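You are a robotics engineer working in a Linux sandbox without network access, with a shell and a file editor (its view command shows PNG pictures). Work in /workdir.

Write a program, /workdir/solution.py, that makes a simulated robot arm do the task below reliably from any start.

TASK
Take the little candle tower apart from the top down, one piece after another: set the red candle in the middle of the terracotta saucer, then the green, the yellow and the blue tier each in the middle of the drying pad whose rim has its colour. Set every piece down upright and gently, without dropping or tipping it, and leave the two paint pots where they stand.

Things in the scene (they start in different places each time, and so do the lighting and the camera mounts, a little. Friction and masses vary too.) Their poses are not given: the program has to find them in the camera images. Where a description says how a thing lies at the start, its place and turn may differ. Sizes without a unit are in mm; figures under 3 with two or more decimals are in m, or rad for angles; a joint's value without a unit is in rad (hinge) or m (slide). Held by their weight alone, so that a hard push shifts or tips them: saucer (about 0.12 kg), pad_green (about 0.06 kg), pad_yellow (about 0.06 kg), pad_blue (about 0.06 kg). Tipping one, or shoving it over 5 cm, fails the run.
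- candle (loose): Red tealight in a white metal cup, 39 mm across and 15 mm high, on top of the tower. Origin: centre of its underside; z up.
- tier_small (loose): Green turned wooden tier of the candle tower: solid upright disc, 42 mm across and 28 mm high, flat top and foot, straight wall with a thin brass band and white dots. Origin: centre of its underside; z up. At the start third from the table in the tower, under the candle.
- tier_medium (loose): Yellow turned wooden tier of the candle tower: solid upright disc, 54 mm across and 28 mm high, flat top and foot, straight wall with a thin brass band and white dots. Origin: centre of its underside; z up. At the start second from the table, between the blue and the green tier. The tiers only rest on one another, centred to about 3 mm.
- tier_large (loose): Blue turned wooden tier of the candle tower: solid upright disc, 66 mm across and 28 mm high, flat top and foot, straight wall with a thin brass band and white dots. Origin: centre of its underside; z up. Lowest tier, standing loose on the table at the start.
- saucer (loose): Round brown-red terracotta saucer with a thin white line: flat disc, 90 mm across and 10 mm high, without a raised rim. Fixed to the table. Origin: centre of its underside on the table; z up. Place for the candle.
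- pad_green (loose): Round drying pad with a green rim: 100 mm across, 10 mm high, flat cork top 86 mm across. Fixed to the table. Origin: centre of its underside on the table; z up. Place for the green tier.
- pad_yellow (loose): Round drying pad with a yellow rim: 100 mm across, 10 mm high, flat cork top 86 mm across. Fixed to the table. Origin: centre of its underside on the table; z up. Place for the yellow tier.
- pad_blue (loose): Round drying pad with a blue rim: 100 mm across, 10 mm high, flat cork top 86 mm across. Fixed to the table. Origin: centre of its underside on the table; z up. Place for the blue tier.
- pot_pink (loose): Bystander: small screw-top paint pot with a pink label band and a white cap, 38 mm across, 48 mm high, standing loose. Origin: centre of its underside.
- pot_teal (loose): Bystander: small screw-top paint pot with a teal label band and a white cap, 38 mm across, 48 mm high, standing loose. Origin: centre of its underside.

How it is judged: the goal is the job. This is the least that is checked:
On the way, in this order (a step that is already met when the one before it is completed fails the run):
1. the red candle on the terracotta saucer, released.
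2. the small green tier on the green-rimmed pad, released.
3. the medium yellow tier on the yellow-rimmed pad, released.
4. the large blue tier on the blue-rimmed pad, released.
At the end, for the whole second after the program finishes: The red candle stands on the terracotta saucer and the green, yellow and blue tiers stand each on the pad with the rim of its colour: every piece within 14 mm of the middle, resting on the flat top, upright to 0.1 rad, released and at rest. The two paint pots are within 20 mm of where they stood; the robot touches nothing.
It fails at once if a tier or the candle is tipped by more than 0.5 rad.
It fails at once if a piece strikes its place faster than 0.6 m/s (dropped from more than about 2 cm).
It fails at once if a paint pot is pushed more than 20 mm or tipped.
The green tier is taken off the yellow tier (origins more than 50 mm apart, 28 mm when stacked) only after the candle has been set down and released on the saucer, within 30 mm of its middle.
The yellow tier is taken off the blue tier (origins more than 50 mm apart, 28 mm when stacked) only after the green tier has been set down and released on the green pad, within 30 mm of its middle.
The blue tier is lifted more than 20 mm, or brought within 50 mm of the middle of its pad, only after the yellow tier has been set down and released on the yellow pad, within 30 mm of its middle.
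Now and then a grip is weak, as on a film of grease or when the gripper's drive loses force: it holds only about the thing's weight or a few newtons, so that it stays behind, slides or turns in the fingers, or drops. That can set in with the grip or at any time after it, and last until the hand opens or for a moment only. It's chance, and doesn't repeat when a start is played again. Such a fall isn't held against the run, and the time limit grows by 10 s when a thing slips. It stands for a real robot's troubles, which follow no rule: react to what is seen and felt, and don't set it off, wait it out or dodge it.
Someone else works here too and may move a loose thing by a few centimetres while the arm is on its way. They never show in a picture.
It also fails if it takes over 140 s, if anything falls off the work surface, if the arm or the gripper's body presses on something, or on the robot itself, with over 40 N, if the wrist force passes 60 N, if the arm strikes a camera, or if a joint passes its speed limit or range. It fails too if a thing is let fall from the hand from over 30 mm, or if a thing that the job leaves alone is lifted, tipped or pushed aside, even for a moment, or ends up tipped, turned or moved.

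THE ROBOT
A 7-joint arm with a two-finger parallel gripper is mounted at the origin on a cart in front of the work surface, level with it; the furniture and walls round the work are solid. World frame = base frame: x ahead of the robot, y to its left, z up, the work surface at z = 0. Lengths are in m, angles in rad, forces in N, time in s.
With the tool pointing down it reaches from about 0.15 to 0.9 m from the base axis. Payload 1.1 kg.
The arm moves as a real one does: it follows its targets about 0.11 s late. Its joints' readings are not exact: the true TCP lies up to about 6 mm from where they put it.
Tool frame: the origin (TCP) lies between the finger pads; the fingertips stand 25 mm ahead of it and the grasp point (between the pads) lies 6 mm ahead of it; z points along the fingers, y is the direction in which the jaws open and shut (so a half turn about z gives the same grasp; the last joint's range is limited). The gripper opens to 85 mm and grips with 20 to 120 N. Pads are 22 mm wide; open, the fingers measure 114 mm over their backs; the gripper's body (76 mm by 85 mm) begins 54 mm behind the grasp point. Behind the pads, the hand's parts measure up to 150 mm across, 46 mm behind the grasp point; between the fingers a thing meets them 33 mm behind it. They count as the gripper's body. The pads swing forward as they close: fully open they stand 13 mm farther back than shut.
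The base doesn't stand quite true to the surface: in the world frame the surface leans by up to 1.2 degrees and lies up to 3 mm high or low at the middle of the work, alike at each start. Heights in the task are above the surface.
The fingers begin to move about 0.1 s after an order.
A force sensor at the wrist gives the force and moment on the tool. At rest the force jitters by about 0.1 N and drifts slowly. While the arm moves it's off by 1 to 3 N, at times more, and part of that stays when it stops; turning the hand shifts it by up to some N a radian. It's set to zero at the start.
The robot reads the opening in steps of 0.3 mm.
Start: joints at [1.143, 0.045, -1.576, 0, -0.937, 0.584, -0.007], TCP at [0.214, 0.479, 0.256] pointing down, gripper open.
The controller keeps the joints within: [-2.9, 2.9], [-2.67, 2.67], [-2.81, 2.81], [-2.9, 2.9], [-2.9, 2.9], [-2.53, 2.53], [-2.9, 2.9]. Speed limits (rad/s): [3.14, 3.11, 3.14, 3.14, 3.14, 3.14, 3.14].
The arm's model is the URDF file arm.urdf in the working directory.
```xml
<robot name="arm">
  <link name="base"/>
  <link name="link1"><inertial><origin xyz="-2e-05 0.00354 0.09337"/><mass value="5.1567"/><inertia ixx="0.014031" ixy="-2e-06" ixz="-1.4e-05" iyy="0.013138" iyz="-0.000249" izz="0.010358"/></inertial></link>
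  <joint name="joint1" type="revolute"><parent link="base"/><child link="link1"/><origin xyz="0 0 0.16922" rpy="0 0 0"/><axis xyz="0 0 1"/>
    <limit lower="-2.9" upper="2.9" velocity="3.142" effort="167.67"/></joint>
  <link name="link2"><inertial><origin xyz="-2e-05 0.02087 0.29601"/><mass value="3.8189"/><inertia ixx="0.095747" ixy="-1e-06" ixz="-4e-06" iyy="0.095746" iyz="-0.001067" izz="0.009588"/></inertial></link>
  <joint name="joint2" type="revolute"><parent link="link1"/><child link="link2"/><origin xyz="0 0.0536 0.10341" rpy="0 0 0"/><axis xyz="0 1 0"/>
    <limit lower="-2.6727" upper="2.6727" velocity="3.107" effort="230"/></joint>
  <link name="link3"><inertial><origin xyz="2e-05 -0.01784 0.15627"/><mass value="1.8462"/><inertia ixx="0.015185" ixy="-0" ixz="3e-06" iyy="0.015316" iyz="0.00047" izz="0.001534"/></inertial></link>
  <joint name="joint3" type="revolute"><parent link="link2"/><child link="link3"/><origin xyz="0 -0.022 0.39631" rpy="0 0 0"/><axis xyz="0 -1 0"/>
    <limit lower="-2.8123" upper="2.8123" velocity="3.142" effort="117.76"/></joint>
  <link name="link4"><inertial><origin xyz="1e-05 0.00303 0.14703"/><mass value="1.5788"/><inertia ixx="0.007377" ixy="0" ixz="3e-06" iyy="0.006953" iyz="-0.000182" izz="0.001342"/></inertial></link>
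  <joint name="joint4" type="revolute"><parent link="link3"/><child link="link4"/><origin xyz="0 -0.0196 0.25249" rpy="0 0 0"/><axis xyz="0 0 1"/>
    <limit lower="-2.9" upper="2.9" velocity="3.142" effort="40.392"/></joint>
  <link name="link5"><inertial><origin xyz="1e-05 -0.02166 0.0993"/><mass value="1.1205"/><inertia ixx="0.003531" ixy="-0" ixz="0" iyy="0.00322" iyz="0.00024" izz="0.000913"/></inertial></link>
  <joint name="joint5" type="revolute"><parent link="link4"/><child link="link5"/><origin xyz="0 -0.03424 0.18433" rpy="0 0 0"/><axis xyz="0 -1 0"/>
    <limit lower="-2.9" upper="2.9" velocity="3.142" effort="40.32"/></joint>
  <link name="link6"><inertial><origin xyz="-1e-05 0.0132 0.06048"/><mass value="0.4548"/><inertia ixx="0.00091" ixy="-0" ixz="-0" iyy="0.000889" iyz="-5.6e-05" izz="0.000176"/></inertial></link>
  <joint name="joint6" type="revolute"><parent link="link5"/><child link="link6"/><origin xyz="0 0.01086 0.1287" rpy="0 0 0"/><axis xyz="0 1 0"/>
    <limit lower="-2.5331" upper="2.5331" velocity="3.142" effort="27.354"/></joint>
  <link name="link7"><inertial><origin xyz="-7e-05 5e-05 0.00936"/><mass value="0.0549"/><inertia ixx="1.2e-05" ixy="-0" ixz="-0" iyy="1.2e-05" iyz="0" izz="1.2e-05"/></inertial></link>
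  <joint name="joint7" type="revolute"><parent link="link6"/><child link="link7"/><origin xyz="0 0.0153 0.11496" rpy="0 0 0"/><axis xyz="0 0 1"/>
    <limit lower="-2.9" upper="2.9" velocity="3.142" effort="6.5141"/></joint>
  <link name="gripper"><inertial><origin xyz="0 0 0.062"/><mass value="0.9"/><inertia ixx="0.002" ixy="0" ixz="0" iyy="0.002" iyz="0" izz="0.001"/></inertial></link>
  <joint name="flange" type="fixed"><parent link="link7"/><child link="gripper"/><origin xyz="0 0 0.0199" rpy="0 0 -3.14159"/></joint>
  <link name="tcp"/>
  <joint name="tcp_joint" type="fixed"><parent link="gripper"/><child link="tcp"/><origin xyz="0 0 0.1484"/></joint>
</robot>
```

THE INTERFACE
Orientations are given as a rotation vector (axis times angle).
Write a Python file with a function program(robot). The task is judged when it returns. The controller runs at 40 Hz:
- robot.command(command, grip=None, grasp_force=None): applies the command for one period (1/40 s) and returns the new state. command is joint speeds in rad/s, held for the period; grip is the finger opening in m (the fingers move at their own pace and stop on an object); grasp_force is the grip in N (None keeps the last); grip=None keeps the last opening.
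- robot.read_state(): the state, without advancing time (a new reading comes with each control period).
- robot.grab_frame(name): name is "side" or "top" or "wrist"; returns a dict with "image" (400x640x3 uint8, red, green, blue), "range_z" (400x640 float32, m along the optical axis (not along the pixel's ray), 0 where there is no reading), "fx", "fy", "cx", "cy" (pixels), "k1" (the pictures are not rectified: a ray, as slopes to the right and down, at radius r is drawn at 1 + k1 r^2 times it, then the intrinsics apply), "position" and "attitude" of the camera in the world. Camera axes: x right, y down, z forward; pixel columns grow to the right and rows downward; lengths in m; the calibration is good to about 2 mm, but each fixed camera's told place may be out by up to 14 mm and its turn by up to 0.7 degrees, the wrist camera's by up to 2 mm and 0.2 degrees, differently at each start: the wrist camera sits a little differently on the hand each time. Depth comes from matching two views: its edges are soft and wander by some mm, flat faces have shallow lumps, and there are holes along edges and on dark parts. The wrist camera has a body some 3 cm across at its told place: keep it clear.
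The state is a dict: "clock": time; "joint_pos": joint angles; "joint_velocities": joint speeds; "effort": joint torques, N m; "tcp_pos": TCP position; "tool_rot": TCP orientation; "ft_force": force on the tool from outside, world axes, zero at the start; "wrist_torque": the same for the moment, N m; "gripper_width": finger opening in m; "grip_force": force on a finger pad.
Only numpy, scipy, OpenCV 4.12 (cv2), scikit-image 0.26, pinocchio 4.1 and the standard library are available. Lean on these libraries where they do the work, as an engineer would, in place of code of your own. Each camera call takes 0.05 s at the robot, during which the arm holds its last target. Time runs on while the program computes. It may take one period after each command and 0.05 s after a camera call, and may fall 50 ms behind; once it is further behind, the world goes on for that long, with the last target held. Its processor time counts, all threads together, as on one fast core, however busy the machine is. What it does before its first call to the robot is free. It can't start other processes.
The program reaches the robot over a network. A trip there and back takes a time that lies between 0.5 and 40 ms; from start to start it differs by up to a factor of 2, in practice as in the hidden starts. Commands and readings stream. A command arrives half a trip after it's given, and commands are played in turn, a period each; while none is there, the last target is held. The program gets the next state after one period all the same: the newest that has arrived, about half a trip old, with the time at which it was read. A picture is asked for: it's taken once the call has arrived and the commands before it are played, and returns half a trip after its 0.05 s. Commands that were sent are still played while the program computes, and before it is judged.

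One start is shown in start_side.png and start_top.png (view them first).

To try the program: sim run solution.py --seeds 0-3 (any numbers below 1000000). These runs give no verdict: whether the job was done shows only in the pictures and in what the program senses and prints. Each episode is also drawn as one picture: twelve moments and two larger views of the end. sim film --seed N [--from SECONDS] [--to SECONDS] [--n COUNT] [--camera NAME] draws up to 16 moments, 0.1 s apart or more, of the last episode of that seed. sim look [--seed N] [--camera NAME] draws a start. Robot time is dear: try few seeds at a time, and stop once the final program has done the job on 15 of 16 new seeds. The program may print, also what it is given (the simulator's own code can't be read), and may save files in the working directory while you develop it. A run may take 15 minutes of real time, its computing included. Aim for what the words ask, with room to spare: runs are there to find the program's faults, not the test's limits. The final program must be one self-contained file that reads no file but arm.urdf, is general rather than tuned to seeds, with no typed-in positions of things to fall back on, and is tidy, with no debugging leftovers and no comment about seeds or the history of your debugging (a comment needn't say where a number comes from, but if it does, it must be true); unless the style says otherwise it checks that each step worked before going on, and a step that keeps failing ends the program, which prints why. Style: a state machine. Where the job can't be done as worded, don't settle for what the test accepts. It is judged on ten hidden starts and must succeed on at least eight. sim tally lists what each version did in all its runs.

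View /workdir/start_side.png

View /workdir/start_top.png

```bash
cd /workdir; ls -la; sim --help; sim run --help; sim look --help; sim film --help; nproc; python -V
```

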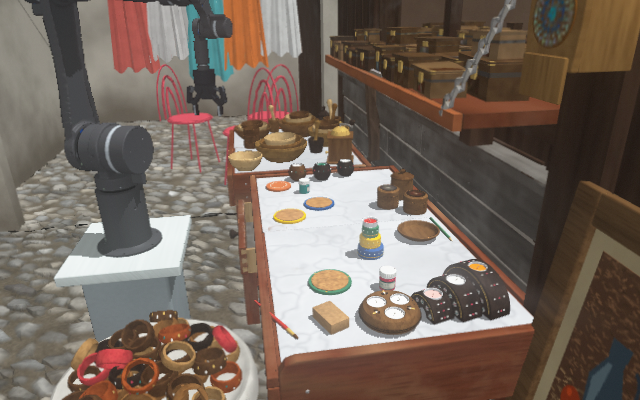

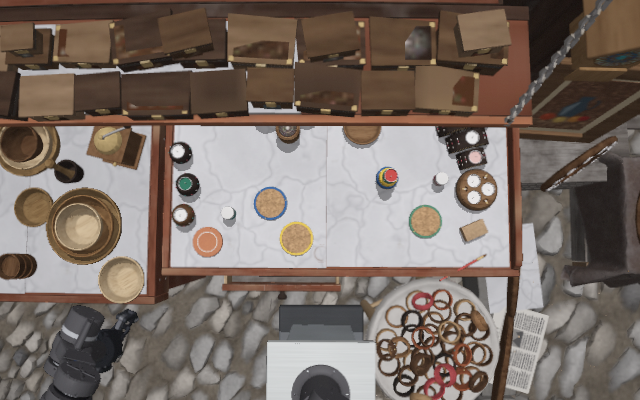

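```text
total 740
drwxr-xr-x  3 agent agent   4096 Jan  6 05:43 .
drwxr-xr-x 23 root  root    4096 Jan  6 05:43 ..
-rw-r--r--  1 agent agent   3468 Jan  1  1970 arm.urdf
drwxr-xr-x  2 agent agent   4096 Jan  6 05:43 pics
-rw-r--r--  1 agent agent 376640 Jan  1  1970 start_side.png
-rw-r--r--  1 agent agent 361231 Jan  1  1970 start_top.png
usage: sim [-h] {run,look,film,tally} ...

positional arguments:
  {run,look,film,tally}

options:
  -h, --help            show this help message and exit
usage: sim run [-h] [--seeds SEEDS] [--film] program

positional arguments:
  program

options:
  -h, --help     show this help message and exit
  --seeds SEEDS
  --film
usage: sim look [-h] [--seed SEED] [--camera CAMERA]

options:
  -h, --help       show this help message and exit
  --seed SEED
  --camera CAMERA
usage: sim film [-h] [--seed SEED] [--from START] [--to STOP] [--n N]
                [--camera CAMERA]

options:
  -h, --help       show this help message and exit
  --seed SEED
  --from START
  --to STOP
  --n N
  --camera CAMERA
4
Python 3.13.15
```

```bash
cd /workdir; mkdir -p dev; cat > dev/grab.py <<'E'
import pickle, time, numpy as np
def program(robot):
    s=robot.read_state()
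    d={n:robot.grab_frame(n) for n in ("side","top","wrist")}
    d['state']=s
    print(s)
    for n in ("side","top","wrist"):
        print(n,{k:v for k,v in d[n].items() if k not in('image','range_z')})
    pickle.dump(d,open('/workdir/dev/g_%d.pkl'%(time.time()*1000%1e8),'wb'))
E
sim run dev/grab.py --seeds 0-5; ls dev pics; for s in 1 2 3; do sim look --seed $s; done; sim tally
```

```text
seed 0: ran (1.5 s)
  peaks (forces smoothed over 0.04 s; joint_speed as a share of its limit): {'wrist_N': 0.02, 'joint_speed': 0.0}
  printed:
    {'clock': 0.0, 'joint_pos': array([ 1.14248534e+00,  4.51868923e-02, -1.57650529e+00,  8.54271270e-05,
           -9.36936558e-01,  5.84352488e-01, -7.46488241e-03]), 'joint_velocities': array([-0.00205072, -0.00099561, -0.00130093,  0.00010794, -0.00053149,
            0.00212649,  0.00013433]), 'effort': array([-1.91797232e-01, -2.26541736e+01,  2.14207850e+01, -7.03446417e-01,
            1.54524389e+00, -3.07963028e-03,  2.60214160e-02]), 'tcp_pos': array([0.2142939, 0.4788652, 0.2556091]), 'tool_rot': array([ 2.63588005e+00,  1.70806902e+00, -1.91087647e-03]), 'ft_force': array([0., 0., 0.]), 'wrist_torque': array([-0.00349606, -0.00226138, -0.00525863]), 'grip_force': 0.0, 'gripper_width': 0.08526}
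    side {'fx': 455.1122084354434, 'fy': 455.1122084354434, 'cx': 315.683605306745, 'cy': 200.66816209900506, 'k1': -0.026202787621967014, 'position': array([ 0.32331754, -1.20114862,  0.55866985]), 'attitude': array([-1.9376281 ,  0.20247936, -0.08715661])}
    top {'fx': 469.2888425373494, 'fy': 469.2888425373494, 'cx': 319.2933276189856, 'cy': 204.4215671327533, 'k1': -0.057756427735400545, 'position': array([0.47548324, 0.03218885, 1.3923411 ]), 'attitude': array([-2.19155767,  2.19768727, -0.07122852])}
    wrist {'fx': 377.5453330690892, 'fy': 377.5453330690892, 'cx': 312.4654606457763, 'cy': 198.34163467562763, 'k1': 0.023530325666690464, 'position': array([0.22592206, 0.56131173, 0.37311903]), 'attitude': array([ 2.76942274, -0.59316402, -0.09225805])}
seed 1: ran (1.51 s)
  peaks (forces smoothed over 0.04 s; joint_speed as a share of its limit): {'wrist_N': 0.02, 'joint_speed': 0.0}
  printed:
    {'clock': 0.0, 'joint_pos': array([ 1.14250791e+00,  4.52075696e-02, -1.57653675e+00,  6.29688064e-05,
           -9.36930185e-01,  5.84412167e-01, -7.50947845e-03]), 'joint_velocities': array([-0.00175109, -0.00023467,  0.00260827,  0.00188051, -0.00027429,
            0.0005712 ,  0.00072136]), 'effort': array([-1.88003476e-01, -2.26259445e+01,  2.14343558e+01, -6.69842771e-01,
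            1.57039006e+00,  7.76234114e-03,  2.55794234e-02]), 'tcp_pos': array([0.21427947, 0.47884118, 0.25558296]), 'tool_rot': array([ 2.63575824e+00,  1.70811787e+00, -2.03154720e-03]), 'ft_force': array([0., 0., 0.]), 'wrist_torque': array([ 0.00518927, -0.0118728 ,  0.00351269]), 'grip_force': 0.0, 'gripper_width': 0.08526}
    side {'fx': 455.1122084354434, 'fy': 455.1122084354434, 'cx': 315.683605306745, 'cy': 200.66816209900506, 'k1': -0.026202787621967014, 'position': array([ 0.34134223, -1.19686408,  0.58264883]), 'attitude': array([-1.97731263,  0.18378341, -0.09039044])}
    top {'fx': 469.2888425373494, 'fy': 469.2888425373494, 'cx': 319.2933276189856, 'cy': 204.4215671327533, 'k1': -0.057756427735400545, 'position': array([0.46526719, 0.02446241, 1.38163781]), 'attitude': array([-2.1859    ,  2.22757674, -0.04519317])}
    wrist {'fx': 377.5453330690892, 'fy': 377.5453330690892, 'cx': 312.4654606457763, 'cy': 198.34163467562763, 'k1': 0.023530325666690464, 'position': array([0.22592224, 0.56131159, 0.37311841]), 'attitude': array([ 2.76942274, -0.59316402, -0.09225805])}
seed 2: ran (1.48 s)
  peaks (forces smoothed over 0.04 s; joint_speed as a share of its limit): {'wrist_N': 0.02, 'joint_speed': 0.0}
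  printed:
    {'clock': 0.0, 'joint_pos': array([ 1.14253827e+00,  4.52083418e-02, -1.57652224e+00,  8.33231291e-05,
           -9.36954732e-01,  5.84430268e-01, -7.49444203e-03]), 'joint_velocities': array([ 1.27553830e-03,  5.82851272e-04,  1.62391878e-03, -1.38583120e-03,
           -5.27225643e-04, -4.74289352e-04,  8.79839174e-05]), 'effort': array([-1.92306497e-01, -2.26518556e+01,  2.13921651e+01, -7.03754330e-01,
            1.55297757e+00, -1.16375804e-03, -4.51287314e-03]), 'tcp_pos': array([0.21425414, 0.478843  , 0.25558802]), 'tool_rot': array([ 2.63574731e+00,  1.70813757e+00, -2.08696529e-03]), 'ft_force': array([0., 0., 0.]), 'wrist_torque': array([ 0.0013069 ,  0.00681818, -0.00371343]), 'grip_force': 0.0, 'gripper_width': 0.08526}
    side {'fx': 455.1122084354434, 'fy': 455.1122084354434, 'cx': 315.683605306745, 'cy': 200.66816209900506, 'k1': -0.026202787621967014, 'position': array([ 0.34860236, -1.19700661,  0.57908528]), 'attitude': array([-1.9351614 ,  0.18204838, -0.09540977])}
    top {'fx': 469.2888425373494, 'fy': 469.2888425373494, 'cx': 319.2933276189856, 'cy': 204.4215671327533, 'k1': -0.057756427735400545, 'position': array([0.45889707, 0.01330791, 1.41956257]), 'attitude': array([-2.15665311,  2.22400754, -0.06514768])}
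    wrist {'fx': 377.5453330690892, 'fy': 377.5453330690892, 'cx': 312.4654606457763, 'cy': 198.34163467562763, 'k1': 0.023530325666690464, 'position': array([0.22592105, 0.56131315, 0.3731165 ]), 'attitude': array([ 2.76942227, -0.59316468, -0.09225774])}
seed 3: ran (1.51 s)
  peaks (forces smoothed over 0.04 s; joint_speed as a share of its limit): {'wrist_N': 0.02, 'joint_speed': 0.0}
  printed:
    {'clock': 0.0, 'joint_pos': array([ 1.14251639e+00,  4.52042822e-02, -1.57654477e+00,  8.07590806e-05,
           -9.36899818e-01,  5.84400279e-01, -7.48732749e-03]), 'joint_velocities': array([ 2.05998237e-04,  9.87242149e-04, -8.35179785e-06, -9.08763805e-04,
           -1.51991668e-03, -2.23080813e-03, -1.79219026e-04]), 'effort': array([-1.63646551e-01, -2.26398008e+01,  2.14069032e+01, -7.29534679e-01,
            1.55224366e+00,  1.52211491e-02,  3.14709678e-02]), 'tcp_pos': array([0.21427412, 0.47885675, 0.25558261]), 'tool_rot': array([ 2.63580018e+00,  1.70811780e+00, -1.99686711e-03]), 'ft_force': array([0., 0., 0.]), 'wrist_torque': array([-0.00345368, -0.00480124, -0.00734193]), 'grip_force': 0.0, 'gripper_width': 0.08526}
    side {'fx': 455.1122084354434, 'fy': 455.1122084354434, 'cx': 315.683605306745, 'cy': 200.66816209900506, 'k1': -0.026202787621967014, 'position': array([ 0.32292363, -1.19590044,  0.57740695]), 'attitude': array([-1.96760352,  0.15896196, -0.13661377])}
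    top {'fx': 469.2888425373494, 'fy': 469.2888425373494, 'cx': 319.2933276189856, 'cy': 204.4215671327533, 'k1': -0.057756427735400545, 'position': array([0.47315425, 0.01334445, 1.41266141]), 'attitude': array([-2.19003208,  2.21652328, -0.05427961])}
    wrist {'fx': 377.5453330690892, 'fy': 377.5453330690892, 'cx': 312.4654606457763, 'cy': 198.34163467562763, 'k1': 0.023530325666690464, 'position': array([0.22592157, 0.56131229, 0.37311877]), 'attitude': array([ 2.76942274, -0.59316402, -0.09225805])}
seed 4: ran (1.5 s)
  peaks (forces smoothed over 0.04 s; joint_speed as a share of its limit): {'wrist_N': 0.02, 'joint_speed': 0.0}
  printed:
    {'clock': 0.0, 'joint_pos': array([ 1.14251322e+00,  4.52085194e-02, -1.57652861e+00,  9.88503813e-05,
           -9.36925478e-01,  5.84398741e-01, -7.53628897e-03]), 'joint_velocities': array([-0.00059416, -0.00105692, -0.00054467,  0.00059118, -0.00073407,
           -0.00139454, -0.00018453]), 'effort': array([-1.82175976e-01, -2.26747016e+01,  2.13965874e+01, -6.98577434e-01,
            1.53940187e+00,  3.59993437e-02, -1.13513812e-02]), 'tcp_pos': array([0.21426803, 0.47885625, 0.25558663]), 'tool_rot': array([ 2.63576914e+00,  1.70818169e+00, -2.02830439e-03]), 'ft_force': array([0., 0., 0.]), 'wrist_torque': array([ 0.01363703, -0.00979469,  0.01464461]), 'grip_force': 0.0, 'gripper_width': 0.08526}
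    side {'fx': 455.1122084354434, 'fy': 455.1122084354434, 'cx': 315.683605306745, 'cy': 200.66816209900506, 'k1': -0.026202787621967014, 'position': array([ 0.32999737, -1.19834375,  0.5835452 ]), 'attitude': array([-1.95408295,  0.16530617, -0.12249479])}
    top {'fx': 469.2888425373494, 'fy': 469.2888425373494, 'cx': 319.2933276189856, 'cy': 204.4215671327533, 'k1': -0.057756427735400545, 'position': array([0.46903492, 0.0214719 , 1.37471981]), 'attitude': array([-2.15414883,  2.23709157, -0.08004765])}
    wrist {'fx': 377.5453330690892, 'fy': 377.5453330690892, 'cx': 312.4654606457763, 'cy': 198.34163467562763, 'k1': 0.023530325666690464, 'position': array([0.22592285, 0.56131091, 0.37311852]), 'attitude': array([ 2.76942274, -0.59316402, -0.09225805])}
seed 5: ran (1.49 s)
  peaks (forces smoothed over 0.04 s; joint_speed as a share of its limit): {'wrist_N': 0.02, 'joint_speed': 0.0}
  printed:
    {'clock': 0.0, 'joint_pos': array([ 1.14251809e+00,  4.51845957e-02, -1.57653448e+00,  4.63519459e-05,
           -9.36921192e-01,  5.84370391e-01, -7.54312259e-03]), 'joint_velocities': array([-1.00673462e-03, -1.96330178e-03,  1.01908024e-03,  7.59994991e-05,
           -6.16751609e-04, -3.56833892e-03, -1.37250412e-03]), 'effort': array([-1.70401668e-01, -2.26815580e+01,  2.14224598e+01, -7.42528391e-01,
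            1.53430785e+00, -8.17442170e-03,  3.75413054e-02]), 'tcp_pos': array([0.21428737, 0.47885588, 0.25559692]), 'tool_rot': array([ 2.63574272e+00,  1.70819139e+00, -1.91690315e-03]), 'ft_force': array([0., 0., 0.]), 'wrist_torque': array([-0.00115249,  0.00308484,  0.00494503]), 'grip_force': 0.0, 'gripper_width': 0.08526}
    side {'fx': 455.1122084354434, 'fy': 455.1122084354434, 'cx': 315.683605306745, 'cy': 200.66816209900506, 'k1': -0.026202787621967014, 'position': array([ 0.34780862, -1.20789238,  0.57296576]), 'attitude': array([-1.94021326,  0.16574033, -0.0752489 ])}
    top {'fx': 469.2888425373494, 'fy': 469.2888425373494, 'cx': 319.2933276189856, 'cy': 204.4215671327533, 'k1': -0.057756427735400545, 'position': array([0.44626301, 0.02037491, 1.40729336]), 'attitude': array([-2.16304817,  2.21767178, -0.08482677])}
    wrist {'fx': 377.5453330690892, 'fy': 377.5453330690892, 'cx': 312.4654606457763, 'cy': 198.34163467562763, 'k1': 0.023530325666690464, 'position': array([0.22592068, 0.56131337, 0.37311691]), 'attitude': array([ 2.76942226, -0.59316447, -0.09225842])}
6 run
dev:
g_14223221.pkl
g_14223296.pkl
g_14223348.pkl
g_14223394.pkl
g_14227939.pkl
g_14228023.pkl
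grab.py

pics:
picture: /workdir/pics/look_1.png
picture: /workdir/pics/look_2.png
picture: /workdir/pics/look_3.png
version 1, dev/grab.py: 6 runs, on seeds 0-5; peak wrist force 0 N, highest fall 0 mm, largest shift of a thing to be left alone 0 mm
The program as it stands hasn't run.
```

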